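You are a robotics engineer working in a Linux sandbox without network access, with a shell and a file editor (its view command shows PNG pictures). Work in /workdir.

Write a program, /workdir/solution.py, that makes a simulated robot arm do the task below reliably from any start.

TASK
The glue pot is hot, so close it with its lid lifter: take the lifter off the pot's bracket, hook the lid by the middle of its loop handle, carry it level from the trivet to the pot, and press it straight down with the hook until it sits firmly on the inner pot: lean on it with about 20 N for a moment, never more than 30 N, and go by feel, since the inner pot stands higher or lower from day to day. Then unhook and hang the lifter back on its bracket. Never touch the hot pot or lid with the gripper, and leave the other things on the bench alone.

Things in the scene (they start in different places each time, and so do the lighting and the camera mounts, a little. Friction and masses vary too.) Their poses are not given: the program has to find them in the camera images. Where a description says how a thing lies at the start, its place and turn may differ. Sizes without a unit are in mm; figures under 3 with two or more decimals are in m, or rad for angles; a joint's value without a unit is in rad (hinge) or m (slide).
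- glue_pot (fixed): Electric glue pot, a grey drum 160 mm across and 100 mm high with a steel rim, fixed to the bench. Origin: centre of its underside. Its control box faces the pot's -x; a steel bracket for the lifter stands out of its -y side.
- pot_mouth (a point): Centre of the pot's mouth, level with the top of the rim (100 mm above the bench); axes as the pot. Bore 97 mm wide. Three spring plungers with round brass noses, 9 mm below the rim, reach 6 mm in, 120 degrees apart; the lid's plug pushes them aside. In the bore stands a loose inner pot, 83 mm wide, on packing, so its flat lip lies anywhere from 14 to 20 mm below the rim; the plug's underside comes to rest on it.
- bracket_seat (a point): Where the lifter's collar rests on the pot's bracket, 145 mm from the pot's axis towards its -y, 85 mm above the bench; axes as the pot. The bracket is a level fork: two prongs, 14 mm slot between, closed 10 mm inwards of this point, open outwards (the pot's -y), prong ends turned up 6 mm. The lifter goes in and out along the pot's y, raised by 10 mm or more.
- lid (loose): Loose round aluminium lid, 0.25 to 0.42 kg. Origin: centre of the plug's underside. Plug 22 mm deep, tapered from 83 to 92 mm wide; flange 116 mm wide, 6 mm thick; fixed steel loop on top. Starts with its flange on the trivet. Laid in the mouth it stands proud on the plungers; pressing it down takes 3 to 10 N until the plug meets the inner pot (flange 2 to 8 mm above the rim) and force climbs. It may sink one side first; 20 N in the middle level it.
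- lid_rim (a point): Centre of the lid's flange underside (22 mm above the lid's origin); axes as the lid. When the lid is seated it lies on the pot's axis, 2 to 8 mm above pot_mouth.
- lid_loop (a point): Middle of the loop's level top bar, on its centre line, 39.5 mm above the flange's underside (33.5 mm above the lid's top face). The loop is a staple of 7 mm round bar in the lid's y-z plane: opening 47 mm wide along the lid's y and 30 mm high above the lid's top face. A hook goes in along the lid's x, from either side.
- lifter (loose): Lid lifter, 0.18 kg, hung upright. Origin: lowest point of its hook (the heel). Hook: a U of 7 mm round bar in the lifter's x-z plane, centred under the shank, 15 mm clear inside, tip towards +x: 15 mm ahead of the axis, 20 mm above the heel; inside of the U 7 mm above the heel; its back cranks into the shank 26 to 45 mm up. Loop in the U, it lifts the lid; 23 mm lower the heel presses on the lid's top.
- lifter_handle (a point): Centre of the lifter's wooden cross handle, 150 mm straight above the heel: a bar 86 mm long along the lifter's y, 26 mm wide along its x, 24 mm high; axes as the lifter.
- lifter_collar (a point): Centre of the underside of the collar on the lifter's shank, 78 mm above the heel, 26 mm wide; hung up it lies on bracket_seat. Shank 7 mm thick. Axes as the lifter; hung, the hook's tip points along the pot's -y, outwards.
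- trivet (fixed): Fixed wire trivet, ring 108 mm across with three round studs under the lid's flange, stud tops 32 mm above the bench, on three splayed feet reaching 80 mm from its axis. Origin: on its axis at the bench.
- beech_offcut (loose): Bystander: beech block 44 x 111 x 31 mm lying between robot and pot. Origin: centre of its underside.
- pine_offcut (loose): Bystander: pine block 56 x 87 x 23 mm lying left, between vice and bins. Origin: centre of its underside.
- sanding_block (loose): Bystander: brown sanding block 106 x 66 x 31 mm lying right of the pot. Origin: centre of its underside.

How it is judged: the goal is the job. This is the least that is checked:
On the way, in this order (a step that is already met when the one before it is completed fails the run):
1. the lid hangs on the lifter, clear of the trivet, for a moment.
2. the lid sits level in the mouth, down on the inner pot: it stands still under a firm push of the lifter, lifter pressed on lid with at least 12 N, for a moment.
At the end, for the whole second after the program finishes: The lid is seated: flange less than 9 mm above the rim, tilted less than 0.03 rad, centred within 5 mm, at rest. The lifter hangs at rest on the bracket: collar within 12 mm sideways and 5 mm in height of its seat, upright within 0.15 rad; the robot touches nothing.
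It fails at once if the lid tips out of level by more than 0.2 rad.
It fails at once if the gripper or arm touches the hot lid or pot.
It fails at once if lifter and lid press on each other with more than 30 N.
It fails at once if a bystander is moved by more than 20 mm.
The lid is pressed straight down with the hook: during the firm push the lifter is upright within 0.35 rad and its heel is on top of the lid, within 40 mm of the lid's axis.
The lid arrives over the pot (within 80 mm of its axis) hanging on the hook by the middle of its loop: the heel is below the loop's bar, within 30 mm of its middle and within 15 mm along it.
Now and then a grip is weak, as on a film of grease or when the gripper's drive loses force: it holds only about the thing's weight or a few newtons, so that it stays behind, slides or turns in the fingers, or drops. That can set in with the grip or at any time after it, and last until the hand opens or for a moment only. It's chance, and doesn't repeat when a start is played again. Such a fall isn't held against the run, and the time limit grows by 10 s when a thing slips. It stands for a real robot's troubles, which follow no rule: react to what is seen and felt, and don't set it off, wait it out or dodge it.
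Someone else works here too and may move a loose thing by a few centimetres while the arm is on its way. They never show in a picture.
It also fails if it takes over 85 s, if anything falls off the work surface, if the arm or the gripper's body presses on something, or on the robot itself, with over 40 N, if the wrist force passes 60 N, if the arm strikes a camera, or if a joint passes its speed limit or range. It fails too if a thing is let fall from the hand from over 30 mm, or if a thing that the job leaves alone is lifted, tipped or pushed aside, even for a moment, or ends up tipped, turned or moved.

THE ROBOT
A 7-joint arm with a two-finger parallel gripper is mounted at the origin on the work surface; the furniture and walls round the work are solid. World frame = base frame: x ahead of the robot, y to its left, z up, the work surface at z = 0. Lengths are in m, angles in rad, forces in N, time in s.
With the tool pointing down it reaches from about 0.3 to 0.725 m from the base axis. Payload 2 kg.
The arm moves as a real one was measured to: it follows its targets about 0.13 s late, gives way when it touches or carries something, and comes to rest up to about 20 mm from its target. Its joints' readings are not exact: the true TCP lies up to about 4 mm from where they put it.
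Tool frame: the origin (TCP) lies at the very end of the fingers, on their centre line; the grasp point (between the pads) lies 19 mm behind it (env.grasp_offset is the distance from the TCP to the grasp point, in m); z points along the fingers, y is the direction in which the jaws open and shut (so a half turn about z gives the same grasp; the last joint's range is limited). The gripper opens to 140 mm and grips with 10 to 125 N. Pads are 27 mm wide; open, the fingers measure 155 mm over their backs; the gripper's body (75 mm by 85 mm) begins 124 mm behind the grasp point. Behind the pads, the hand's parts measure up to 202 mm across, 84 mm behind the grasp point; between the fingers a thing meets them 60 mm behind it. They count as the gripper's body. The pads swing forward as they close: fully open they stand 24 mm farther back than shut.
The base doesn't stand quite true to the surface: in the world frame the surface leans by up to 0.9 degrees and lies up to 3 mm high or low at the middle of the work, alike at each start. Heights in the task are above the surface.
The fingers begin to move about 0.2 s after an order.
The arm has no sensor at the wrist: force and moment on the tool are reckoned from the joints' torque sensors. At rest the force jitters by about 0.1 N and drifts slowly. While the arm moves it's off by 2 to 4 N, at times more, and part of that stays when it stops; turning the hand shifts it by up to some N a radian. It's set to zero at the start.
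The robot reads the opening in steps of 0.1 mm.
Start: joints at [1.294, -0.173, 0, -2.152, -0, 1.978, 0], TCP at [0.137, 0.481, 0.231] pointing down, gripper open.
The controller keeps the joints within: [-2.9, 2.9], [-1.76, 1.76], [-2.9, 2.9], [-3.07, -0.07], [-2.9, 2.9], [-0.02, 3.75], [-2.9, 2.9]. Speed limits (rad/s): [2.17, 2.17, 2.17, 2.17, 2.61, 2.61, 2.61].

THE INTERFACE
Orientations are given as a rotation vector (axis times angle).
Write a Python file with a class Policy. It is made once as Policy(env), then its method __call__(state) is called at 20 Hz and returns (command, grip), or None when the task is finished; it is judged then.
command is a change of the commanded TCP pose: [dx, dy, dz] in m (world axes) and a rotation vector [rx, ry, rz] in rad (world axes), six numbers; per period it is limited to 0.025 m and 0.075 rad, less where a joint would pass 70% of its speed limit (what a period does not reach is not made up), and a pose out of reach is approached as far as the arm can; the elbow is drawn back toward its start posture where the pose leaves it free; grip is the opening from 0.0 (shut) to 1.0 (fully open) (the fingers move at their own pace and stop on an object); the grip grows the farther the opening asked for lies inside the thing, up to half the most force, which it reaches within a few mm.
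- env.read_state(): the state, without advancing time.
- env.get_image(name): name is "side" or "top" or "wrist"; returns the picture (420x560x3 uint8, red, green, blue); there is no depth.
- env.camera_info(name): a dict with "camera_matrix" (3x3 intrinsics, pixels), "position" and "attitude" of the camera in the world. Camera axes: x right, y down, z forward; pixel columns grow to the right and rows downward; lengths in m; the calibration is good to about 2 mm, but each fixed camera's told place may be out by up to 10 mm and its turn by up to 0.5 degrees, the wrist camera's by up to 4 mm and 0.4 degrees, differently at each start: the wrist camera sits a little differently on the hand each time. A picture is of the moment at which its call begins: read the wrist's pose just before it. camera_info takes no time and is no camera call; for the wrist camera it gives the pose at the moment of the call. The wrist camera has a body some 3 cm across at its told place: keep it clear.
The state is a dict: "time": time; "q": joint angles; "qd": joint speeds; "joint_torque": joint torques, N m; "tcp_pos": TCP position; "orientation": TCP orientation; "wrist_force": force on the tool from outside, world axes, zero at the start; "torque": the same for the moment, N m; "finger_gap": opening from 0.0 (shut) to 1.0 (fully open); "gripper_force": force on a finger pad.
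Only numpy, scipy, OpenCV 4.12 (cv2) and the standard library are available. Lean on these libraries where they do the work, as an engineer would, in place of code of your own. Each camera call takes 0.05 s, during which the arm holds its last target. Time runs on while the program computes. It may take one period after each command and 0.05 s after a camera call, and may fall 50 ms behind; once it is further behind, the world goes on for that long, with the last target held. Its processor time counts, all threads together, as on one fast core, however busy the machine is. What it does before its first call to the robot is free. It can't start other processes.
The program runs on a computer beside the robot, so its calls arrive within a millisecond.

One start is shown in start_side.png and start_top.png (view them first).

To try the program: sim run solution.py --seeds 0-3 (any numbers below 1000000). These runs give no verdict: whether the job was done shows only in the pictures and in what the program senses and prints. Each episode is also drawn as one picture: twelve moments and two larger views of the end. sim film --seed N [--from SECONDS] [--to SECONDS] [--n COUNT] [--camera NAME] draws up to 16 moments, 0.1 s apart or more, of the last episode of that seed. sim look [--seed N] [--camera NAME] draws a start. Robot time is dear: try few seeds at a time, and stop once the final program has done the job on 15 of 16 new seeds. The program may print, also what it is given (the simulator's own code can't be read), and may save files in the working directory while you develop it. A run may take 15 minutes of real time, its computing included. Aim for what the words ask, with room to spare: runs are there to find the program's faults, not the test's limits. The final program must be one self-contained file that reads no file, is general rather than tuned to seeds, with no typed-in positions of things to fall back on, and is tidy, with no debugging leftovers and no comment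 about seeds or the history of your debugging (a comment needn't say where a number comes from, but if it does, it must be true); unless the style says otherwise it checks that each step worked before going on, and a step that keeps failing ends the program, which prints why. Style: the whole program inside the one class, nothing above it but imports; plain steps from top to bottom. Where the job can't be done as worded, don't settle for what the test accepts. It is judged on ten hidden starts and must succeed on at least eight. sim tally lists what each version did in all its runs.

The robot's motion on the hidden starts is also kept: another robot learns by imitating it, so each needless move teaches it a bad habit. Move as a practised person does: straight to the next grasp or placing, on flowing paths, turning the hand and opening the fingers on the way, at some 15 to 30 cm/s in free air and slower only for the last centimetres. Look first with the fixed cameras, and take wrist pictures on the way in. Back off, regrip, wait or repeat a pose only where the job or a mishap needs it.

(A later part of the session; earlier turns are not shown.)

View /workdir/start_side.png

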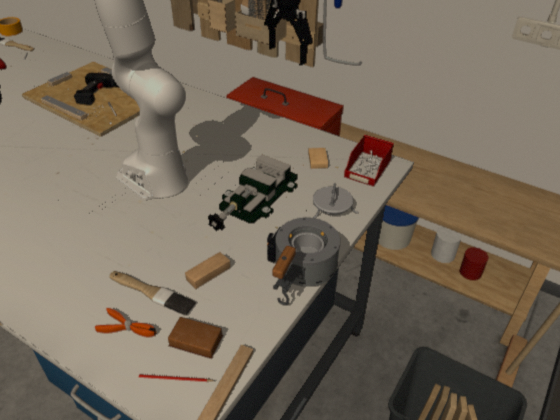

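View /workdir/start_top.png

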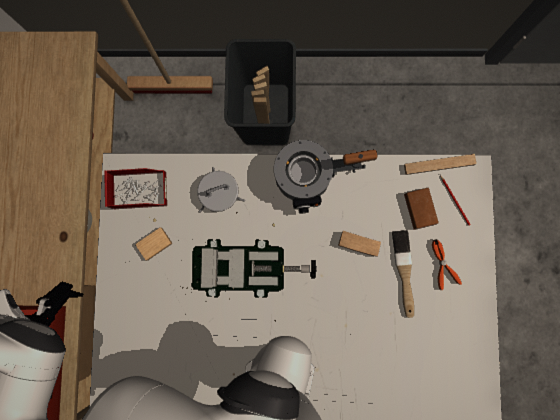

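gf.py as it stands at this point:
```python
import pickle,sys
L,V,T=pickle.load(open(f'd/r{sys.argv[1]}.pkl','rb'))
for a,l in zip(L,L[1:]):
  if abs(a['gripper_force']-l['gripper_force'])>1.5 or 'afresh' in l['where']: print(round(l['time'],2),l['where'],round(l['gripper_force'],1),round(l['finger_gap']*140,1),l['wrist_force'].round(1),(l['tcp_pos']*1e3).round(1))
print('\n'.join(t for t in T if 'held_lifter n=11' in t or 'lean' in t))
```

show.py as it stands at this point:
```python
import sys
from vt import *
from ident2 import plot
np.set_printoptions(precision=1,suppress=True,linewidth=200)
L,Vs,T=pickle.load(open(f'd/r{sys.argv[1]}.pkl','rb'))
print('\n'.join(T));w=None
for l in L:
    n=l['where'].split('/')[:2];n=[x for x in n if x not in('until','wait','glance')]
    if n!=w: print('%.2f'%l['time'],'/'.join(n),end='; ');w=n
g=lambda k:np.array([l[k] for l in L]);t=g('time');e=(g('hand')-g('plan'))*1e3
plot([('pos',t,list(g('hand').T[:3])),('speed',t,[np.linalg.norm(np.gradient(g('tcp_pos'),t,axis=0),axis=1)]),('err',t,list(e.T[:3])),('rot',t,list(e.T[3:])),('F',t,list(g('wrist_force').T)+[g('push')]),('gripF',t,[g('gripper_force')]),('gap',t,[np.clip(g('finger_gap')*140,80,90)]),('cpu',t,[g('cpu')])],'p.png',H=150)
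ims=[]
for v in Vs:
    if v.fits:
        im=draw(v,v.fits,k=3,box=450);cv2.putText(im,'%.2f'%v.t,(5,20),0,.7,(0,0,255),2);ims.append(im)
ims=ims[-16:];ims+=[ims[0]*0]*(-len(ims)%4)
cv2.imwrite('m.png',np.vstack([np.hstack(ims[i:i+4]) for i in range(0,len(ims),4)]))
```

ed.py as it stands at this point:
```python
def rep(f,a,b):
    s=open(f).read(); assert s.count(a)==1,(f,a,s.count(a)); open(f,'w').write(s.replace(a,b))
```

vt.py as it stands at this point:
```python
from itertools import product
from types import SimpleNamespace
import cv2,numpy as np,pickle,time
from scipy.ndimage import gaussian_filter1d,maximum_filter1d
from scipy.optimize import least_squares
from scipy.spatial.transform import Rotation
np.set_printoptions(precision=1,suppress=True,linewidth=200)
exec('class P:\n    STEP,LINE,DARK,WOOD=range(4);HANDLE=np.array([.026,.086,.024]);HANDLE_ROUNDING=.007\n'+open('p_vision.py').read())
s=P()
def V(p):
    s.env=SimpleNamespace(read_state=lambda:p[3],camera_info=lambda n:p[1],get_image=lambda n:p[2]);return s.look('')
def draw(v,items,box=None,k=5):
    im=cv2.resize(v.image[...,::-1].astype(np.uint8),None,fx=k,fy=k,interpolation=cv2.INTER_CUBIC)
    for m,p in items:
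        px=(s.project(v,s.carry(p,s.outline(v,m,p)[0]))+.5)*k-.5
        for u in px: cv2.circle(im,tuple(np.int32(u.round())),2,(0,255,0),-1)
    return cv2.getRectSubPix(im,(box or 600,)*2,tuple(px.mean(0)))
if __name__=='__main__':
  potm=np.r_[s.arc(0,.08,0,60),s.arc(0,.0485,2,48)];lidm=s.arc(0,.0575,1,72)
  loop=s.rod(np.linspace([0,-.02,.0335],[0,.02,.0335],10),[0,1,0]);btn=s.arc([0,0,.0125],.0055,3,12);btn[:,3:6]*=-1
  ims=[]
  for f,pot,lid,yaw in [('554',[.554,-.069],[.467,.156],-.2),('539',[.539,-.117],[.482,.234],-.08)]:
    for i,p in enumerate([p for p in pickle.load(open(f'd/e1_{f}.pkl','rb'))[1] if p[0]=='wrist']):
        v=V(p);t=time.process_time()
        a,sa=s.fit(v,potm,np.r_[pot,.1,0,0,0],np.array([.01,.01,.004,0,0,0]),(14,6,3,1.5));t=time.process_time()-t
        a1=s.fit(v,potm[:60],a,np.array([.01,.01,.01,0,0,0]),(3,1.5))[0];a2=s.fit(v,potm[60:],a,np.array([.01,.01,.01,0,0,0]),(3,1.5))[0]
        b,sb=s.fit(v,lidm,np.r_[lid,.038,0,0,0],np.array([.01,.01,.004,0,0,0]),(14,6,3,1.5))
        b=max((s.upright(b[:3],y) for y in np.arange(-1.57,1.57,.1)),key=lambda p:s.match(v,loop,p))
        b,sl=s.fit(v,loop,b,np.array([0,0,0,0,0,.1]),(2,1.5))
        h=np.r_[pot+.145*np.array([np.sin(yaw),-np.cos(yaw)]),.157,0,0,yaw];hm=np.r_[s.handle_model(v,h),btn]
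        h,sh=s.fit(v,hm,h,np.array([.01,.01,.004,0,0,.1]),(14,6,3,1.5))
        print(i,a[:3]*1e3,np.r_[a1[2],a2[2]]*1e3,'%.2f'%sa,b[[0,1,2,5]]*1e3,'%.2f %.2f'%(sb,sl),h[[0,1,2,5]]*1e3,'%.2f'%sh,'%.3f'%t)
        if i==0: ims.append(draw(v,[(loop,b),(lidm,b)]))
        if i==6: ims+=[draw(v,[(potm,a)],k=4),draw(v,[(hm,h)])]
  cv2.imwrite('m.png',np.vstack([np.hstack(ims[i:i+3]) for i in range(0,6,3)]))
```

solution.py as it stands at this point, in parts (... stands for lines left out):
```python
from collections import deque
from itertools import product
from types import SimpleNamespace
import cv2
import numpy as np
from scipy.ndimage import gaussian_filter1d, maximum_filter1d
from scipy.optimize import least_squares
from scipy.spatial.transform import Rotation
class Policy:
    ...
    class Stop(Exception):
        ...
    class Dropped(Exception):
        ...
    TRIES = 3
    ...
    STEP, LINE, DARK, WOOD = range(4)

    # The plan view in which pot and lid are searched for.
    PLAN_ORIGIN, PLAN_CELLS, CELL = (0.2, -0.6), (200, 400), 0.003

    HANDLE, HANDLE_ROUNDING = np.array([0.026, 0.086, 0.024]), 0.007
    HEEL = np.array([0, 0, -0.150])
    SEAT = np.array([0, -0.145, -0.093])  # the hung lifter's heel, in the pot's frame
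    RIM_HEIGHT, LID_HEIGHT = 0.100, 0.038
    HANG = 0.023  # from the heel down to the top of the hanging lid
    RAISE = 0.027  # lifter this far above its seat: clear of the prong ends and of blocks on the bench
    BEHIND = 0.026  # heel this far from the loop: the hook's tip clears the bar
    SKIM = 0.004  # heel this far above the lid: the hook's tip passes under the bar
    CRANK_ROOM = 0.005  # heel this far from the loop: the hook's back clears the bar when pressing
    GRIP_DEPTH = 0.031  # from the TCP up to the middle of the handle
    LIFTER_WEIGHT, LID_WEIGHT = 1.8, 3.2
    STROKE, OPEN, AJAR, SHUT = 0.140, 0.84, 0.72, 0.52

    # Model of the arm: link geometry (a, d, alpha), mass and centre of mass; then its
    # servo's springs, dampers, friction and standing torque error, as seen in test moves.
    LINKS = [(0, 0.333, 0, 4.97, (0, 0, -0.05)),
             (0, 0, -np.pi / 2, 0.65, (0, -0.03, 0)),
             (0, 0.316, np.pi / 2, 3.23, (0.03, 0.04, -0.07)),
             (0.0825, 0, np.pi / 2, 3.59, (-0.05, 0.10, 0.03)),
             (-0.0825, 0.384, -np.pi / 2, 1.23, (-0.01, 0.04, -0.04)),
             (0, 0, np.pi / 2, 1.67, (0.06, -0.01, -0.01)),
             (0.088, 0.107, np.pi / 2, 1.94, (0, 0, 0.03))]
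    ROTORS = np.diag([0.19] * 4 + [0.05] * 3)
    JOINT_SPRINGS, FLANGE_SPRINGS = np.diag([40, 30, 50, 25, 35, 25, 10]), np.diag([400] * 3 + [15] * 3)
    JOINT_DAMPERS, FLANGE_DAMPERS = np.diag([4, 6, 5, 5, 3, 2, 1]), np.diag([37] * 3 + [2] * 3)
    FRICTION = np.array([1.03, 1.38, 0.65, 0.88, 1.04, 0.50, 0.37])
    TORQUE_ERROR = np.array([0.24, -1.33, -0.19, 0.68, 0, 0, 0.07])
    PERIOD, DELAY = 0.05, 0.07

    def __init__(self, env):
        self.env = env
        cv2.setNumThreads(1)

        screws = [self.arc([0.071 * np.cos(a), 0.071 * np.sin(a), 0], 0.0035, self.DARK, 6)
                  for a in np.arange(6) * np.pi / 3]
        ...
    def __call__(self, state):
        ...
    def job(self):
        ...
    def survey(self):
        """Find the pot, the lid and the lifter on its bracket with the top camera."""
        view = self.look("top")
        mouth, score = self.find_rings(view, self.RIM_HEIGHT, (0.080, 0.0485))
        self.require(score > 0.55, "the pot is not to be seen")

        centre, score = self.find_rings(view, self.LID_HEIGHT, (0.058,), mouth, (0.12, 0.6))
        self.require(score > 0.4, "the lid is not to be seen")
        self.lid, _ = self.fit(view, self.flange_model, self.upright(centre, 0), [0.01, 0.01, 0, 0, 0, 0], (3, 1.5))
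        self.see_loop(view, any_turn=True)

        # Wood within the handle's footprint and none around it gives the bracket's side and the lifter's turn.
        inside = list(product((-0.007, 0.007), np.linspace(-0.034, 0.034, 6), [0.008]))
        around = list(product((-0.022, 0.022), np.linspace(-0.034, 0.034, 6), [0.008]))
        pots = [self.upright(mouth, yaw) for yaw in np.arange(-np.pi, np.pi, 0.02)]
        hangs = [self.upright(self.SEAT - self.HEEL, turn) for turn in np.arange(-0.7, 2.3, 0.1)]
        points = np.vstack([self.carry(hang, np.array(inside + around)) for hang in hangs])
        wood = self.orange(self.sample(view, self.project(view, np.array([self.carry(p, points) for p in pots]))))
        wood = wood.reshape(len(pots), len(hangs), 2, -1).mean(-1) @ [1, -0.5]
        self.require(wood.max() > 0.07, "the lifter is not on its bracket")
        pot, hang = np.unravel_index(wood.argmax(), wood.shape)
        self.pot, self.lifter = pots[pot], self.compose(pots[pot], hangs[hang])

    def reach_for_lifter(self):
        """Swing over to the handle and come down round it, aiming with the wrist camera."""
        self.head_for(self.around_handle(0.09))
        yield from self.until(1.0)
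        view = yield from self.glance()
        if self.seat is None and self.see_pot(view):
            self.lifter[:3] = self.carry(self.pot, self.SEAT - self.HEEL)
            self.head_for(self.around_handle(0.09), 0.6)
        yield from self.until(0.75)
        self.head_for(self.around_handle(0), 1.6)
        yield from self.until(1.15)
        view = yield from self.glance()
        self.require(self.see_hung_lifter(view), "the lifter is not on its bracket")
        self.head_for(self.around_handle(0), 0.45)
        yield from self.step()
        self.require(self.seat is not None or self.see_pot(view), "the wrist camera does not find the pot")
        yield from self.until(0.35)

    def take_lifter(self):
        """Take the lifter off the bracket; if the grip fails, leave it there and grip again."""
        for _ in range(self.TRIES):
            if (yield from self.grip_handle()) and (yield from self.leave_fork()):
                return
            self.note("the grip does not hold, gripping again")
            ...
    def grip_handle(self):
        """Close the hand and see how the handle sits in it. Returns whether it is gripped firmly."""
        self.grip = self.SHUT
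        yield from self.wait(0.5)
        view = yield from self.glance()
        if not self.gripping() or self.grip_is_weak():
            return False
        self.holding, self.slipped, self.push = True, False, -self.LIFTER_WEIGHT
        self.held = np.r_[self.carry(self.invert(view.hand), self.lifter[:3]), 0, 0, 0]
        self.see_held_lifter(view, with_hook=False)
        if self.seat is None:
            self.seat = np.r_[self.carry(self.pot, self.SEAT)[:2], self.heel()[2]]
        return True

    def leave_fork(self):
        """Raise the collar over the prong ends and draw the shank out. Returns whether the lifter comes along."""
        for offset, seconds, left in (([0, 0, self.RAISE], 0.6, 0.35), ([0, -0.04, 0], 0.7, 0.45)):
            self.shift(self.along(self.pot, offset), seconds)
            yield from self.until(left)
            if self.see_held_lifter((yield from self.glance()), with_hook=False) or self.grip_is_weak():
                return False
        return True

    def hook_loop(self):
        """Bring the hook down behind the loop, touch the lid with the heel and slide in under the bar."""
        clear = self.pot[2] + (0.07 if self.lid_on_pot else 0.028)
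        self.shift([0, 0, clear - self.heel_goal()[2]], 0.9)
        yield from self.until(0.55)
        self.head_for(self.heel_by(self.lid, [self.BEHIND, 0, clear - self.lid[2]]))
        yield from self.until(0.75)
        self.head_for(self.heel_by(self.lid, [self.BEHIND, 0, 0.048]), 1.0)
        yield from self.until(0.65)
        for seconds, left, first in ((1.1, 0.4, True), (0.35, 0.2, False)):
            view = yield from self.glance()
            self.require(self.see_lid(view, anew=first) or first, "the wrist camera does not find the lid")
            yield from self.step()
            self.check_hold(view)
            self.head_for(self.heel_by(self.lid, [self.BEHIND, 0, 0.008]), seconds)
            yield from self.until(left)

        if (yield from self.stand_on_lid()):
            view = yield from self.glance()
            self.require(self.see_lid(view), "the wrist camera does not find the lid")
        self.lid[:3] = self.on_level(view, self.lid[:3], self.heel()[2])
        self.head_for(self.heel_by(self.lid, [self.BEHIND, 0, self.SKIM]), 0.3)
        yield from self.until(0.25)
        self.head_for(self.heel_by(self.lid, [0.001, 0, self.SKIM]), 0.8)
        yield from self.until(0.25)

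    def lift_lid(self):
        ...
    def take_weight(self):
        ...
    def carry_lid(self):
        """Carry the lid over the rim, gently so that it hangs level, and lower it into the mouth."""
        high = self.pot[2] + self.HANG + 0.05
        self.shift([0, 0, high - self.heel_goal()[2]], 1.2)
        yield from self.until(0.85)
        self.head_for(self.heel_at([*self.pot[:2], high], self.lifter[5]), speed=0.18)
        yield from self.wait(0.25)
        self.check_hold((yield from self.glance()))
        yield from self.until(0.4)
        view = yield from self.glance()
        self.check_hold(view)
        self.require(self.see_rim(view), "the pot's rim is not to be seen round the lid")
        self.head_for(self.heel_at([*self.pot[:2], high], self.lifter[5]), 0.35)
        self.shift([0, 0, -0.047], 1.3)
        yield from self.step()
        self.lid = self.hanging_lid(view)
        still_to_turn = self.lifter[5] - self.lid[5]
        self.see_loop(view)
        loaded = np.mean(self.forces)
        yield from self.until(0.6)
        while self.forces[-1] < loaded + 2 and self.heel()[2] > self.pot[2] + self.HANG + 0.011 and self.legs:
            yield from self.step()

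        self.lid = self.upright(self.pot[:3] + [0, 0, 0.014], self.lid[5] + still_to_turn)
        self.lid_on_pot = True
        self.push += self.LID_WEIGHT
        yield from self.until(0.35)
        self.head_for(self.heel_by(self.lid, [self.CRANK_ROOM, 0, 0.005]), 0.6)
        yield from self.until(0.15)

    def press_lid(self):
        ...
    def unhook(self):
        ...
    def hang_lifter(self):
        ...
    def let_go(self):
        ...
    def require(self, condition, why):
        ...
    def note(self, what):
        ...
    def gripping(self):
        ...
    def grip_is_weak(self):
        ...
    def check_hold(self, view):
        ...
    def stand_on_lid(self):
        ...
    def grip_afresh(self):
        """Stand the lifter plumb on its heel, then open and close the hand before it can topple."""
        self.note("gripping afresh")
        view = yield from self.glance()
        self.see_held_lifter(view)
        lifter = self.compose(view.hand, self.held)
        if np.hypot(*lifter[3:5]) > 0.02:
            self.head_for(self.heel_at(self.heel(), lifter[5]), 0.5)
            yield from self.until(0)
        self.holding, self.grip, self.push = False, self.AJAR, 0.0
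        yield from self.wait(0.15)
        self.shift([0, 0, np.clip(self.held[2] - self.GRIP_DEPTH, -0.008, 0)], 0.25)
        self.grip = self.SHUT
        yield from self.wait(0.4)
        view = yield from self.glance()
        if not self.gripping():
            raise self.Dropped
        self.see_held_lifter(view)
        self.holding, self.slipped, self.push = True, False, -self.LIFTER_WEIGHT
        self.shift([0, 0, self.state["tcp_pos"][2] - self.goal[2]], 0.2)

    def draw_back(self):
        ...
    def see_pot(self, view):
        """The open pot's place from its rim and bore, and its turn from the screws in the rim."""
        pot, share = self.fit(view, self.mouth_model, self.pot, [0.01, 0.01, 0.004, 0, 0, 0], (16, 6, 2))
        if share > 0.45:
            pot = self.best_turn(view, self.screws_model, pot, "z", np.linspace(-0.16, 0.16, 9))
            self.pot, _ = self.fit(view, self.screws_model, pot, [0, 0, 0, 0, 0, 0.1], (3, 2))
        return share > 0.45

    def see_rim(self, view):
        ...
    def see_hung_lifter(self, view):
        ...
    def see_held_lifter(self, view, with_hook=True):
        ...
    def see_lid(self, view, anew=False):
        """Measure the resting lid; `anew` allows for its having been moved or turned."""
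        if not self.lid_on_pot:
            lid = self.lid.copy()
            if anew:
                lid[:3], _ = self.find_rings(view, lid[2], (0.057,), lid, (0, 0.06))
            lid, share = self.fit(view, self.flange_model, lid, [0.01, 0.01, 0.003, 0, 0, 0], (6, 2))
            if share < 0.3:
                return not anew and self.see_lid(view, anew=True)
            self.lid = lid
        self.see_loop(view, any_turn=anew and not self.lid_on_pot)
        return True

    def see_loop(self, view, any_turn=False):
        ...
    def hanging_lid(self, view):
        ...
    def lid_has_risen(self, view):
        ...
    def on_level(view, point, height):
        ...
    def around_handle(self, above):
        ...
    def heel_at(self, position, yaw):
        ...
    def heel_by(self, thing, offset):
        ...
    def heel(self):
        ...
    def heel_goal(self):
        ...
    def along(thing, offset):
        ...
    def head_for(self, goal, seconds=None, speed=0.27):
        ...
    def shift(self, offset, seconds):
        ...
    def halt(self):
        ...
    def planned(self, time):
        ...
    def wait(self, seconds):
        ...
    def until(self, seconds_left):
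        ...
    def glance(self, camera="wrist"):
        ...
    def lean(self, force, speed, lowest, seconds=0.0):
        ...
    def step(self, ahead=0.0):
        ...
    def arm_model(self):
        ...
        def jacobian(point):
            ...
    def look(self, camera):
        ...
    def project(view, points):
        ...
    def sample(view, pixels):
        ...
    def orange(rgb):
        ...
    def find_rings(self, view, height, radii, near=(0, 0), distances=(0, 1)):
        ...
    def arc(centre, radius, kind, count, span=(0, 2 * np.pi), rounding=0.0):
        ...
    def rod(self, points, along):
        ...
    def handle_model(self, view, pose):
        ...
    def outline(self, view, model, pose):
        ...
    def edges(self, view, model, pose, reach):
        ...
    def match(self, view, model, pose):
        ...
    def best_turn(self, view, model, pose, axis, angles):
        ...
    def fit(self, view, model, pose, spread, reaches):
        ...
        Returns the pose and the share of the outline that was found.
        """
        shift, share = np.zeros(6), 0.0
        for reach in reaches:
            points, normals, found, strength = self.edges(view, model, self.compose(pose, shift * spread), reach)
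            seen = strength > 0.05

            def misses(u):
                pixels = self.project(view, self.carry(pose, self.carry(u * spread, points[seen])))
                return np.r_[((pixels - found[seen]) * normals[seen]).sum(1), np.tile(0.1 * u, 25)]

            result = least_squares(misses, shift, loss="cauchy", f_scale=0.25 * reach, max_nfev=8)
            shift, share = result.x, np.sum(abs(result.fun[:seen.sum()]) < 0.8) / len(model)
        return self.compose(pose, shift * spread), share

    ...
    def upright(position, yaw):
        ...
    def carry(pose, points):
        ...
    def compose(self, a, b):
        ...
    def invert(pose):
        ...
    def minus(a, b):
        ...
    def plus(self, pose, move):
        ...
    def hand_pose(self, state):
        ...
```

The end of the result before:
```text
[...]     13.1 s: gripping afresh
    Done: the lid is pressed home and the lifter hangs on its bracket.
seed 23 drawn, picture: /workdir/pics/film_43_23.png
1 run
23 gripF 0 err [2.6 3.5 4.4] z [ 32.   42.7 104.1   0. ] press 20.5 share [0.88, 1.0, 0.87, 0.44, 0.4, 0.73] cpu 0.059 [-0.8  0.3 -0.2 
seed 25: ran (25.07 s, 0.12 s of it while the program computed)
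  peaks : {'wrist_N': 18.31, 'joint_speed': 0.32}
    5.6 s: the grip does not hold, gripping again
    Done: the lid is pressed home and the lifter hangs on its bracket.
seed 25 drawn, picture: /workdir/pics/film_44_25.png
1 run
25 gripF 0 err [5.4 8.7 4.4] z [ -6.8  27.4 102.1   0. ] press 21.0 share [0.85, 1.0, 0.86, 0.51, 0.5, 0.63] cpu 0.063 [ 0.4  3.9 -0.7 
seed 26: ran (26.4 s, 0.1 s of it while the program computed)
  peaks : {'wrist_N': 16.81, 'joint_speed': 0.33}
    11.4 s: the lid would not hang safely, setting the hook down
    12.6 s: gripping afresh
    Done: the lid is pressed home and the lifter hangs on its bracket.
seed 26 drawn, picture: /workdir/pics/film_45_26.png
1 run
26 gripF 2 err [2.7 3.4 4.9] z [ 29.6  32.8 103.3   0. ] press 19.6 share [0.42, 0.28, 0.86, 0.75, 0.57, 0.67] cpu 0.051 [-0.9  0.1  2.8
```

```bash
cd /workdir; python3 gf.py 23 | grep -v afresh | head -24; python3 show.py 23 | sed -n 8,16p; python3 show.py 25 | sed -n 8,20p;  python3 gf.py 26 | grep -v afresh| head -8; python3 show.py 26 | head -14; python3 - <<'E'
from vt import *
L,V,T=pickle.load(open('d/r26.pkl','rb'))
cv2.imwrite('m.png',np.hstack([draw(v,v.fits,k=2,box=600) for v in V[:3]]))
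E
```

View /workdir/m.png

```text
4.68 take_lifter/grip_handle/wait 65.7 84.2 [-3.  -1.1  9. ] [ 506.8 -226.7  130.7]
4.73 take_lifter/grip_handle/wait 67.6 84.2 [-3.  -1.4 -0.5] [ 507.7 -226.6  132.5]
6.83 hook_loop/until/wait 19.7 85.4 [-3.6 -3.1 -2.9] [ 514.  -164.7  251.1]
6.88 hook_loop/until/wait 13.5 85.6 [-4.  -2.5 -1.9] [ 516.7 -151.7  251. ]
6.93 hook_loop/until/wait 73.2 83.8 [-1.7 -2.9 -1.8] [ 519.3 -138.5  250.9]
11.58 lift_lid/take_weight/until/wait 3.2 85.9 [-1.6 -2.6 -0.5] [546.2 172.7 172.7]
15.13 lift_lid/take_weight/until/wait 68.0 82.8 [-1.2 -2.  -6.3] [542.  175.  204.2]
25.63 let_go/until/wait 0.0 92.8 [-2.6 -2.5  2. ] [ 500.3 -225.   148.6]
8.08 see_held_lifter n=110 [ 571.2  139.   269.8    0.6    0.4 -243.4] d=[ 0.   0.  -0.1  1.6 -1.5  1.1] 0.90
8.93 see_held_lifter n=110 [ 573.6  165.5  208.1   -0.2   -2.4 -292.8] d=[ 0.   0.  -0.  -0.7 -2.5 -2. ] 0.98
9.63 lean [3000.    18.    27.3] True heel [573.5 165.5  42.3]
9.73 see_held_lifter n=110 [ 573.5  165.6  192.3   -1.2    0.8 -316.3] d=[ 0.  -0.  -0.1 -0.   2.4 -0.6] 0.96
10.38 see_held_lifter n=110 [ 575.8  164.8  192.5    3.6   18.  -316.8] d=[ 0.1  0.  -0.2 -0.8 -8.3  0.7] 0.95
12.03 see_held_lifter n=110 [ 548.8  174.   216.3   -2.2    4.8 -328.7] d=[ 0.1 -0.  -0.2 -1.6 10.  -1.9] 0.92
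13.13 lean [3000.    18.    28.5] True heel [552.2 172.4  53. ]
13.23 see_held_lifter n=110 [ 553.4  171.8  191.8   -5.4   27.5 -321.1] d=[ 0.1 -0.1 -0.4 -9.6  3.4 -0.2] 0.95
14.38 see_held_lifter n=110 [ 554.2  170.2  191.    11.1   22.5 -326.3] d=[-0.3  0.1  0.4  6.  -1.3 -3.5] 0.87
15.33 see_held_lifter n=110 [ 547.6  173.7  225.8    1.     2.1 -325.9] d=[ 0.1 -0.  -0.1  0.7  1.3 -0.2] 0.95
16.03 see_held_lifter n=110 [ 548.8  169.7  278.4   -0.7    1.2 -326.4] d=[-0.   0.   0.  -0.6  0.5 -1.2] 0.95
17.63 see_held_lifter n=110 [ 545.3  -70.7  326.8    1.6    1.5 -299.7] d=[ 0.1 -0.  -0.2  1.8  0.1  1.8] 0.93
21.38 lean [20000.     15.    105.8] True heel [549.4 -89.5 114.4]
21.48 see_held_lifter n=110 [ 549.4  -89.4  264.7   -1.7   -1.7 -299.8] d=[ 0.   0.  -0.1 -1.3 -1.7  0.3] 0.95
22.93 see_held_lifter n=110 [ 541.5 -165.5  309.6   -0.4    1.3 -316.8] d=[ 0.1 -0.  -0.1 -0.6  0.5  2.1] 0.92
23.78 see_held_lifter n=110 [ 495.8 -265.1  224.1    2.6    0.6 -302.9] d=[ 0.1 -0.1 -0.2  0.4  0.   0.2] 0.92
4.93 see_held_lifter n=76 [ 506.4 -224.8  161.9    1.3   -1.2 -298.1] d=[ 0.1  1.3  0.4 -0.  -0.   1.1] 0.95
5.28 see_held_lifter n=76 [ 507.3 -224.9  167.7    1.4    0.3 -299.3] d=[ 0.   0.   0.  -0.   0.  -1.8] 0.99
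5.63 see_held_lifter n=76 [ 504.8 -232.4  188.3   -0.     0.5 -299.9] d=[-0.   0.   0.   0.  -0.   1.2] 1.00
8.08 see_lid n=108 [ 548.   173.8   39.     0.     0.  -234.9] d=[ 0.  -0.2  1.   0.   0.   0. ] 0.44
8.08 see_loop n=60 [ 548.   173.7   39.     0.     0.  -313.1] d=[ -0.   -0.2   0.    0.    0.  -78.2] 0.60
8.08 see_held_lifter n=76 [ 571.1  139.   269.8   -1.2    1.7 -244.5] d=[ 0.2 -0.1 -3.5 -0.  -0.  -5.8] 0.92
8.08 see_held_lifter n=110 [ 571.2  139.   269.8    0.6    0.4 -243.4] d=[ 0.   0.  -0.1  1.6 -1.5  1.1] 0.90
8.93 see_lid n=108 [ 548.4  173.9   41.3    0.     0.  -313.1] d=[0.4 0.2 2.3 0.  0.  0. ] 0.54
8.93 see_loop n=60 [ 548.3  173.8   41.3    0.     0.  -317. ] d=[-0.1 -0.1  0.   0.   0.  -3.9] 0.52
4.87 see_held_lifter n=76 [ 496.7 -225.2  159.4    1.    -1.  -369. ] d=[-0.7 -1.9  1.7 -0.  -0.   7. ] 0.99
5.22 see_held_lifter n=76 [ 497.9 -225.3  165.2    1.4    0.1 -367.9] d=[ 0.1 -0.  -0.2 -0.  -0.   0.2] 0.97
5.57 see_held_lifter n=76 [ 502.3 -237.4  175.3   -0.3   -5.2 -373.5] d=[  5.9  -4.4 -13.9   0.   -0.   -4.1] 0.14
5.57 see_held_lifter n=76 [ 495.9 -233.   156.    -0.2   -5.2 -390.4] d=[ -0.5  -0.  -33.2   0.1  -0.  -21. ] 0.87
5.82 lean [3000.    25.     6.4] False heel [ 495.2 -234.3    6. ]
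6.32 see_hung_lifter n=76 [ 495.5 -227.2  158.4    0.     0.  -375.4] d=[-1.9 -3.9  0.7  0.   0.   0.6] 1.00
7.17 see_held_lifter n=76 [ 494.6 -229.2  159.1    0.5    1.6 -385.9] d=[-0.9 -2.   0.8 -0.   0.  -9.8] 0.97
7.52 see_held_lifter n=76 [ 496.2 -229.7  165.9    0.2   -0.2 -385.2] d=[ 0.1 -0.  -0.2  0.   0.  -1. ] 0.99
7.87 see_held_lifter n=76 [ 492.9 -237.   186.5    0.     0.4 -386.8] d=[-0.   0.   0.1  0.  -0.   0.4] 0.96
10.22 see_lid n=108 [570.6 124.7  36.9   0.    0.   12.1] d=[-1.4 -1.3 -1.1  0.   0.   0. ] 0.51
10.22 see_loop n=60 [570.7 124.9  36.9   0.    0.   -5.8] d=[  0.1   0.2   0.    0.    0.  -17.9] 0.53
10.22 see_held_lifter n=76 [580.3 103.8 270.1  -0.5   1.3 -15.2] d=[ 0.  -0.1 -0.  -0.  -0.  -1.7] 0.93
10.22 see_held_lifter n=110 [580.3 103.8 270.   14.    4.3  -9.4] d=[ 0.   0.  -0.  14.5  2.9  5.7] 0.86
4.85 take_lifter/grip_handle/wait 66.2 84.5 [0.5 3.6 3.8] [ 556.5 -272.7  125.6]
11.2 lift_lid/take_weight/until/wait 69.5 84.2 [ 1.3  2.6 -5.9] [540.2 140.5 181.6]
21.55 hang_lifter/until/wait 3.4 86.0 [ 0.7  1.7 -3.1] [ 561.8 -176.5  281. ]
21.75 hang_lifter/until/wait 68.5 84.0 [-1.3 -0.8 -4.5] [ 561.6 -226.2  279.8]
24.25 let_go/until/wait 0.0 93.9 [ 1.3  2.  -0.4] [ 555.6 -271.5  132.4]
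8.35 see_held_lifter n=110 [ 548.4  120.2  270.    -1.2   -0.6 -416.8] d=[ 0.   0.  -0.  -1.  -2.   1.4] 0.95
9.20 see_held_lifter n=110 [ 556.8  133.9  204.9   -0.5   -0.4 -490.3] d=[ 0.  -0.  -0.1 -0.8  0.  -1.4] 0.98
9.85 lean [3000.    18.    23.5] True heel [561.5 128.5  40.2]
0.05 survey n=108 [525.5 152.6  38.    0.    0.    0. ] d=[ 1.5 -0.4  0.   0.   0.   0. ] 0.76
0.05 see_loop n=60 [ 525.4  152.1   38.     0.     0.  -443.2] d=[ -0.   -0.5   0.    0.    0.  -43.2] 0.58
3.10 see_pot n=108 [ 529.5 -129.5  106.5    0.     0.   138.4] d=[ 8.5 -9.5  6.5  0.   0.   0. ] 0.42
3.80 see_hung_lifter n=76 [ 553.9 -272.7  157.7    0.     0.    76.4] d=[12.9 -9.1  0.7  0.   0.  38. ] 0.28
3.80 see_hung_lifter n=76 [ 555.4 -272.4  156.3    0.     0.   115. ] d=[14.4 -8.8 -0.7  0.   0.  76.6] 0.93
3.80 see_pot n=108 [ 534.2 -128.6   99.9    0.     0.   138.4] d=[13.2 -8.6 -0.1  0.   0.   0. ] 0.83
3.80 see_pot n=36 [ 534.2 -128.6   99.9    0.     0.   141.3] d=[0.  0.  0.  0.  0.  2.9] 0.39
5.10 see_held_lifter n=76 [ 553.9 -272.5  160.8    1.5   -1.8  104.6] d=[ -1.5  -0.1   4.4   0.    0.  -10.7] 1.00
5.45 see_held_lifter n=76 [ 554.4 -272.9  166.6    0.9   -0.2  106.5] d=[-0.1 -0.  -0.1 -0.  -0.   1.2] 1.00
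5.80 see_held_lifter n=76 [ 555.3 -280.4  186.7   -0.2    0.   103.7] d=[ 0.1 -0.1 -0.3 -0.  -0.  -0.7] 0.99
8.35 see_lid n=108 [ 537.3  142.    34.7    0.     0.  -443.2] d=[ 1.3  1.  -3.3  0.   0.   0. ] 0.75
8.35 see_loop n=60 [ 537.7  141.9   34.7    0.     0.  -507.3] d=[ 0.4 -0.1  0.   0.   0.  36. ] 0.63
8.35 see_held_lifter n=76 [ 548.4  120.2  270.    -0.6    1.5 -418.2] d=[-0.1  0.   0.3  0.   0.   1. ] 0.97
8.35 see_held_lifter n=110 [ 548.4  120.2  270.    -1.2   -0.6 -416.8] d=[ 0.   0.  -0.  -1.  -2.   1.4] 0.95
```

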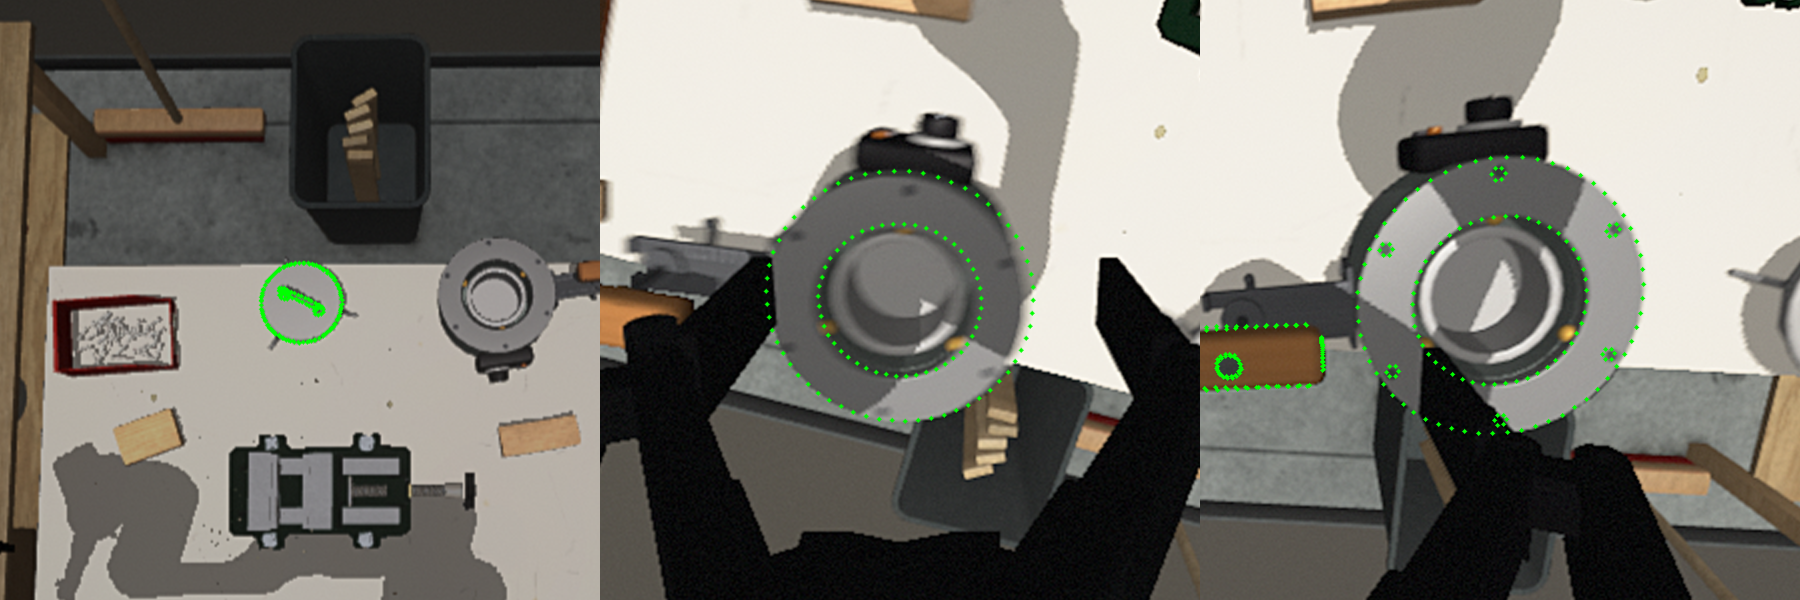

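```bash
cd /workdir; python3 show.py 26 | grep -E '^1[123]\.' ; python3 - <<'E'
from ed import rep
j='p_job.py'
rep(j,'''        pot, share = self.fit(view, self.mouth_model, self.pot, [0.01, 0.01, 0.004, 0, 0, 0], (16, 6, 2))
''','''        mouth, _ = self.find_rings(view, self.pot[2], self.POT_RADII, self.pot, (0, 0.035))
        pot, share = self.fit(view, self.mouth_model, self.upright(mouth, self.pot[5]),
                              [0.01, 0.01, 0.004, 0, 0, 0], (5, 2))
''')
rep(j,"(0.080, 0.0485)","self.POT_RADII")
rep('p_head.py',"    HANG = ","    POT_RADII = (0.080, 0.0485)  # rim and bore\n    HANG = ")
rep('p_head.py',"0.100, 0.038","0.100, 0.038  # above the bench; the lid's top face on the trivet")
rep('p_head.py',"0.84, 0.72, 0.52","0.84, 0.72, 0.52  # full opening, and shares of it")
rep('p_head.py',"0.05, 0.07\n","0.05, 0.07  # the servo gets a target this much after it is sent\n")
rep(j,'''        yield from self.until(0.4)
        view = yield from self.glance()
        self.check_hold(view)
        self.require(self.see_rim(view), "the pot's rim is not to be seen round the lid")
        self.head_for(self.heel_at([*self.pot[:2], high], self.lifter[5]), 0.35)
        self.shift([0, 0, -0.047], 1.3)
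''','''        yield from self.until(0.4)
        self.shift([0, 0, -0.047], 1.5)
        yield from self.wait(0.1)
        view = yield from self.glance()
        self.check_hold(view)
        self.require(self.see_rim(view), "the pot's rim is not to be seen round the lid")
        self.head_for(self.heel_at([*self.pot[:2], self.heel_goal()[2]], self.lifter[5]), 0.35)
''')
rep(j,"self.GRIP_DEPTH, -0.008, 0)","self.GRIP_DEPTH, -0.012, 0)")
rep(j,'''        for seconds, left, first in ((1.1, 0.4, True), (0.35, 0.2, False)):
            view = yield from self.glance()
            self.require(self.see_lid(view, anew=first) or first, "the wrist camera does not find the lid")
            yield from self.step()
            self.check_hold(view)
            self.head_for(self.heel_by(self.lid, [self.BEHIND, 0, 0.008]), seconds)
            yield from self.until(left)
''','''
        view = yield from self.glance()
        self.see_lid(view, anew=True)
        yield from self.step()
        self.check_hold(view)
        self.head_for(self.heel_by(self.lid, [self.BEHIND, 0, 0.008]), 1.1)
        yield from self.until(0.4)

        view = yield from self.glance()
        self.require(self.see_lid(view) or self.see_lid(view, anew=True), "the wrist camera does not find the lid")
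        self.check_hold(view)
        self.head_for(self.heel_by(self.lid, [self.BEHIND, 0, 0.008]), 0.4)
        yield from self.until(0.2)
''')
rep(j,"return not anew and self.see_lid(view, anew=True)","return False")
rep('p_vision.py',"            def misses(u):\n","            def misses(u):\n                \"\"\"Pixels off the edges, and a pull to the starting pose in parts too small to count as outliers.\"\"\"\n")
E
cat p_head.py p_job.py p_motion.py p_vision.py > solution.py; awk 'length>120' solution.py; sed -n 95,420p solution.py
```

```text
11.40 see_held_lifter n=76 [ 538.3  140.8  223.8   -0.4   -1.7 -498. ] d=[-0.  -0.  -2.  -0.   0.   3.3] 0.99
11.40 see_held_lifter n=110 [ 538.4  140.7  223.7   -2.     2.1 -499. ] d=[ 0.1 -0.  -0.1 -0.6  4.  -1. ] 0.99
12.60 lean [3000.    18.    26.2] True heel [540.7 138.5  43.4]
12.70 see_held_lifter n=76 [ 541.2  138.7  193.    -0.4    2.7 -501.3] d=[-0.1  0.   0.1  0.  -0.   0.2] 0.97
12.70 see_held_lifter n=110 [ 541.3  138.6  192.9   -0.7    2.5 -501.6] d=[ 0.1 -0.  -0.1 -0.4 -0.1 -0.2] 0.93
13.35 see_held_lifter n=76 [ 544.5  138.2  190.4    1.5   -2.9 -502.2] d=[ 1.2 -0.7 -4.2  0.   0.  -0.5] 0.96
13.35 see_held_lifter n=110 [ 544.6  138.1  190.1    0.3   15.5 -505.1] d=[ 0.1 -0.1 -0.3 -8.7 -4.  -3. ] 0.96
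        self.lid_on_pot = self.holding = self.slipped = False

        self.state = self.goal = self.commanded = None
        self.legs = []  # overlapping pieces of the planned path: (start time, duration, move)
        self.trim = np.zeros(6)  # integrated tracking error
        self.push = 0.0  # downward force that the hand is to exert
        self.feeling = False  # leaning on something, so lagging in height is no error
        self.grip = self.OPEN
        self.forces = deque(maxlen=6)  # latest upward forces on the hand
        self.steps = self.job()

    def __call__(self, state):
        self.state = state
        self.forces.append(state["wrist_force"][2])
        try:
            return next(self.steps, None)
        except self.Stop as why:
            self.note(f"stopped, {why}")
            return None

    # ------------------------------------------------------------------ the job

    def job(self):
        self.goal = self.commanded = self.hand_pose(self.state)
        self.survey()
        closed = False
        for _ in range(self.TRIES):
            try:
                yield from self.reach_for_lifter()
                yield from self.take_lifter()
                if not closed:
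                    yield from self.hook_loop()
                    if not self.lid_on_pot and (yield from self.lift_lid()):
                        yield from self.carry_lid()
                    closed = self.lid_on_pot and (yield from self.press_lid())
                    yield from self.unhook()
                yield from self.hang_lifter()
                hung = yield from self.let_go()
                if closed and hung:
                    print("Done: the lid is pressed home and the lifter hangs on its bracket.")
                    return
            except self.Dropped:
                self.note("the lifter has fallen out of the hand")
                over_fork = np.linalg.norm((self.heel() - self.seat)[:2]) < 0.04
                yield from self.draw_back()
                self.require(over_fork, "the lifter fell away from its bracket, and can only be taken up hanging")
        raise self.Stop("the lifter will not hang on its seat" if closed else "the lid could not be pressed home")

    def survey(self):
        """Find the pot, the lid and the lifter on its bracket with the top camera."""
        view = self.look("top")
        mouth, score = self.find_rings(view, self.RIM_HEIGHT, self.POT_RADII)
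        self.require(score > 0.55, "the pot is not to be seen")

        centre, score = self.find_rings(view, self.LID_HEIGHT, (0.058,), mouth, (0.12, 0.6))
        self.require(score > 0.4, "the lid is not to be seen")
        self.lid, _ = self.fit(view, self.flange_model, self.upright(centre, 0), [0.01, 0.01, 0, 0, 0, 0], (3, 1.5))
        self.see_loop(view, any_turn=True)

        # Wood within the handle's footprint and none around it gives the bracket's side and the lifter's turn.
        inside = list(product((-0.007, 0.007), np.linspace(-0.034, 0.034, 6), [0.008]))
        around = list(product((-0.022, 0.022), np.linspace(-0.034, 0.034, 6), [0.008]))
        pots = [self.upright(mouth, yaw) for yaw in np.arange(-np.pi, np.pi, 0.02)]
        hangs = [self.upright(self.SEAT - self.HEEL, turn) for turn in np.arange(-0.7, 2.3, 0.1)]
        points = np.vstack([self.carry(hang, np.array(inside + around)) for hang in hangs])
        wood = self.orange(self.sample(view, self.project(view, np.array([self.carry(p, points) for p in pots]))))
        wood = wood.reshape(len(pots), len(hangs), 2, -1).mean(-1) @ [1, -0.5]
        self.require(wood.max() > 0.07, "the lifter is not on its bracket")
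        pot, hang = np.unravel_index(wood.argmax(), wood.shape)
        self.pot, self.lifter = pots[pot], self.compose(pots[pot], hangs[hang])

    def reach_for_lifter(self):
        """Swing over to the handle and come down round it, aiming with the wrist camera."""
        self.head_for(self.around_handle(0.09))
        yield from self.until(1.0)
        view = yield from self.glance()
        if self.seat is None and self.see_pot(view):
            self.lifter[:3] = self.carry(self.pot, self.SEAT - self.HEEL)
            self.head_for(self.around_handle(0.09), 0.6)
        yield from self.until(0.75)
        self.head_for(self.around_handle(0), 1.6)
        yield from self.until(1.15)
        view = yield from self.glance()
        self.require(self.see_hung_lifter(view), "the lifter is not on its bracket")
        self.head_for(self.around_handle(0), 0.45)
        yield from self.step()
        self.require(self.seat is not None or self.see_pot(view), "the wrist camera does not find the pot")
        yield from self.until(0.35)

    def take_lifter(self):
        """Take the lifter off the bracket; if the grip fails, leave it there and grip again."""
        for _ in range(self.TRIES):
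            if (yield from self.grip_handle()) and (yield from self.leave_fork()):
                return
            self.note("the grip does not hold, gripping again")
            if self.holding:
                self.halt()
                self.shift([*(self.seat - self.heel_goal())[:2], 0], 0.5)
                yield from self.until(0.25)
                yield from self.lean(3, 0.025, self.seat[2] - 0.003)
            self.holding, self.grip, self.push = False, self.OPEN, 0.0
            yield from self.wait(0.4)
            self.require(self.see_hung_lifter((yield from self.glance())), "the lifter is not on its bracket")
            self.head_for(self.around_handle(0), 0.5)
            yield from self.until(0.25)
        raise self.Stop("the gripper cannot hold the lifter")

    def grip_handle(self):
        """Close the hand and see how the handle sits in it. Returns whether it is gripped firmly."""
        self.grip = self.SHUT
        yield from self.wait(0.5)
        view = yield from self.glance()
        if not self.gripping() or self.grip_is_weak():
            return False
        self.holding, self.slipped, self.push = True, False, -self.LIFTER_WEIGHT
        self.held = np.r_[self.carry(self.invert(view.hand), self.lifter[:3]), 0, 0, 0]
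        self.see_held_lifter(view, with_hook=False)
        if self.seat is None:
            self.seat = np.r_[self.carry(self.pot, self.SEAT)[:2], self.heel()[2]]
        return True

    def leave_fork(self):
        """Raise the collar over the prong ends and draw the shank out. Returns whether the lifter comes along."""
        for offset, seconds, left in (([0, 0, self.RAISE], 0.6, 0.35), ([0, -0.04, 0], 0.7, 0.45)):
            self.shift(self.along(self.pot, offset), seconds)
            yield from self.until(left)
            if self.see_held_lifter((yield from self.glance()), with_hook=False) or self.grip_is_weak():
                return False
        return True

    def hook_loop(self):
        """Bring the hook down behind the loop, touch the lid with the heel and slide in under the bar."""
        clear = self.pot[2] + (0.07 if self.lid_on_pot else 0.028)
        self.shift([0, 0, clear - self.heel_goal()[2]], 0.9)
        yield from self.until(0.55)
        self.head_for(self.heel_by(self.lid, [self.BEHIND, 0, clear - self.lid[2]]))
        yield from self.until(0.75)
        self.head_for(self.heel_by(self.lid, [self.BEHIND, 0, 0.048]), 1.0)
        yield from self.until(0.65)

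        view = yield from self.glance()
        self.see_lid(view, anew=True)
        yield from self.step()
        self.check_hold(view)
        self.head_for(self.heel_by(self.lid, [self.BEHIND, 0, 0.008]), 1.1)
        yield from self.until(0.4)

        view = yield from self.glance()
        self.require(self.see_lid(view) or self.see_lid(view, anew=True), "the wrist camera does not find the lid")
        self.check_hold(view)
        self.head_for(self.heel_by(self.lid, [self.BEHIND, 0, 0.008]), 0.4)
        yield from self.until(0.2)

        if (yield from self.stand_on_lid()):
            view = yield from self.glance()
            self.require(self.see_lid(view), "the wrist camera does not find the lid")
        self.lid[:3] = self.on_level(view, self.lid[:3], self.heel()[2])
        self.head_for(self.heel_by(self.lid, [self.BEHIND, 0, self.SKIM]), 0.3)
        yield from self.until(0.25)
        self.head_for(self.heel_by(self.lid, [0.001, 0, self.SKIM]), 0.8)
        yield from self.until(0.25)

    def lift_lid(self):
        """Take the lid off the trivet. Returns whether it hangs on a firmly held hook."""
        for _ in range(self.TRIES):
            if not self.grip_is_weak() and (yield from self.take_weight()):
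                return True
            self.note("the lid would not hang safely, setting the hook down")
            self.halt()
            self.shift([0, 0, min(self.lid[2] + 0.014 - self.heel_goal()[2], 0)], 0.6)
            yield from self.until(0.1)
            self.head_for(self.heel_by(self.lid, [self.CRANK_ROOM, 0, self.heel_goal()[2] - self.lid[2]]), 0.4)
            if not (yield from self.stand_on_lid()):
                break
        return False

    def take_weight(self):
        """Raise the lid a little. Returns whether it came along and the lifter stayed put in the fingers."""
        unloaded = np.mean(self.forces)
        self.head_for(self.heel_by(self.lid, [0, 0, self.heel_goal()[2] - self.lid[2]]), 0.8)
        self.head_for(self.heel_by(self.lid, [0, 0, self.HANG + 0.022]), 1.3)
        yield from self.until(0.65)
        self.push -= self.LID_WEIGHT
        yield from self.until(0.45)
        view = yield from self.glance()
        self.slipped |= self.see_held_lifter(view)
        hangs = unloaded - np.mean(list(self.forces)[-3:]) > 1.5 or self.lid_has_risen(view)
        if hangs and not self.slipped and not self.grip_is_weak():
            return True
        self.push += self.LID_WEIGHT
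        return False

    def carry_lid(self):
        """Carry the lid over the rim, gently so that it hangs level, and lower it into the mouth."""
        high = self.pot[2] + self.HANG + 0.05
        self.shift([0, 0, high - self.heel_goal()[2]], 1.2)
        yield from self.until(0.85)
        self.head_for(self.heel_at([*self.pot[:2], high], self.lifter[5]), speed=0.18)
        yield from self.wait(0.25)
        self.check_hold((yield from self.glance()))
        yield from self.until(0.4)
        self.shift([0, 0, -0.047], 1.5)
        yield from self.wait(0.1)
        view = yield from self.glance()
        self.check_hold(view)
        self.require(self.see_rim(view), "the pot's rim is not to be seen round the lid")
        self.head_for(self.heel_at([*self.pot[:2], self.heel_goal()[2]], self.lifter[5]), 0.35)
        yield from self.step()
        self.lid = self.hanging_lid(view)
        still_to_turn = self.lifter[5] - self.lid[5]
        self.see_loop(view)
        loaded = np.mean(self.forces)
        yield from self.until(0.6)
        while self.forces[-1] < loaded + 2 and self.heel()[2] > self.pot[2] + self.HANG + 0.011 and self.legs:
            yield from self.step()

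        self.lid = self.upright(self.pot[:3] + [0, 0, 0.014], self.lid[5] + still_to_turn)
        self.lid_on_pot = True
        self.push += self.LID_WEIGHT
        yield from self.until(0.35)
        self.head_for(self.heel_by(self.lid, [self.CRANK_ROOM, 0, 0.005]), 0.6)
        yield from self.until(0.15)

    def press_lid(self):
        """Lean on the lid with 20 N. Returns whether it stood still under that, down on the inner pot."""
        top_if_flush = self.seat[2] - self.SEAT[2] + 0.006
        for _ in range(self.TRIES):
            firm = yield from self.lean(20, 0.015, top_if_flush - 0.005, seconds=0.7)
            view = yield from self.glance()
            self.slipped |= self.see_held_lifter(view)
            self.lid[2] = self.heel()[2]
            self.see_loop(view)
            if firm and self.lid[2] < top_if_flush + 0.0115:
                if self.grip_is_weak():
                    yield from self.grip_afresh()
                return True
            self.note("the lid is not yet pressed home")
            if self.slipped or self.grip_is_weak():
                yield from self.grip_afresh()
            self.head_for(self.heel_by(self.lid, [self.CRANK_ROOM, 0, self.SKIM]), 0.4)
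            yield from self.wait(0.6)
        return False

    def unhook(self):
        """Slide the hook back out of the loop and raise it over the bar."""
        self.shift([0, 0, self.lid[2] + self.SKIM - self.heel_goal()[2]], 0.35)
        yield from self.until(0.25)
        self.head_for(self.heel_by(self.lid, [self.BEHIND + 0.003, 0, self.SKIM]), 0.65)
        yield from self.until(0.25)
        self.shift([0, 0, 0.04], 0.6)
        yield from self.until(0.45)

    def hang_lifter(self):
        """Slide the shank into the fork and lower the collar until it is felt on its seat."""
        outside = self.seat + self.along(self.pot, [0, -0.042, self.RAISE])
        self.head_for(self.heel_at([*outside[:2], self.heel_goal()[2]], self.lifter[5]))
        yield from self.until(0.8)
        self.check_hold((yield from self.glance()))
        self.head_for(self.heel_at(outside, self.lifter[5]), 1.2)
        yield from self.until(0.45)
        if self.check_hold((yield from self.glance())):
            yield from self.until(0.1)
        self.head_for(self.heel_at(self.seat + [0, 0, self.RAISE - 0.003], self.lifter[5]), 0.9)
        yield from self.until(0.45)
        self.head_for(self.heel_at(self.seat + [0, 0, 0.003], self.lifter[5]), 0.75)
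        yield from self.until(0.1)
        self.require(np.linalg.norm((self.heel() - self.seat)[:2]) < 0.006, "the shank does not go into the fork")
        if not (yield from self.lean(3, 0.012, self.seat[2] - 0.008)):
            self.see_held_lifter((yield from self.glance()), with_hook=False)
            self.require(abs(self.heel()[2] - self.seat[2]) < 0.004, "the collar does not meet its seat")

    def let_go(self):
        """Open the hand and rise clear of the handle. Returns whether the lifter hangs on its seat."""
        self.holding, self.grip, self.push = False, self.OPEN, 0.0
        yield from self.wait(0.25)
        self.shift([0, 0, 0.07], 0.8)
        yield from self.until(0.05)
        view = yield from self.glance()
        return self.see_hung_lifter(view) and np.linalg.norm(self.lifter[:2] - self.seat[:2]) < 0.009

    # ------------------------------------------------------------------ checks and mishaps

    def require(self, condition, why):
        if not condition:
            raise self.Stop(why)

    def note(self, what):
        print(f"{self.state['time']:.1f} s: {what}")

    def gripping(self):
        return abs(self.state["finger_gap"] * self.STROKE - self.HANDLE[1]) < 0.007

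    def grip_is_weak(self):
        return self.state["gripper_force"] < 52

    def check_hold(self, view):
        """If the lifter has moved in the fingers, bend the path so that the hook still goes where it should."""
        wanted = self.compose(self.goal, self.held)
        moved = self.see_held_lifter(view)
        if moved:
            self.note("the lifter has slipped in the fingers")
            self.slipped = True
            self.head_for(self.compose(wanted, self.invert(self.held)), 0.6)
        return moved

    def stand_on_lid(self):
        """Feel for the lid with the heel and renew a doubtful grip there. Returns whether it was renewed."""
        if not (yield from self.lean(3, 0.018, self.lid[2] - 0.014)):
            self.slipped |= self.see_held_lifter((yield from self.glance()))
            self.require(self.slipped, "the heel does not meet the lid")
        doubtful = self.slipped or self.grip_is_weak()
        if doubtful:
            yield from self.grip_afresh()
        return doubtful

    def grip_afresh(self):
        """Stand the lifter plumb on its heel, then open and close the hand before it can topple."""
        self.note("gripping afresh")
        view = yield from self.glance()
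        self.see_held_lifter(view)
        lifter = self.compose(view.hand, self.held)
        if np.hypot(*lifter[3:5]) > 0.02:
            self.head_for(self.heel_at(self.heel(), lifter[5]), 0.5)
            yield from self.until(0)
        self.holding, self.grip, self.push = False, self.AJAR, 0.0
        yield from self.wait(0.15)
```

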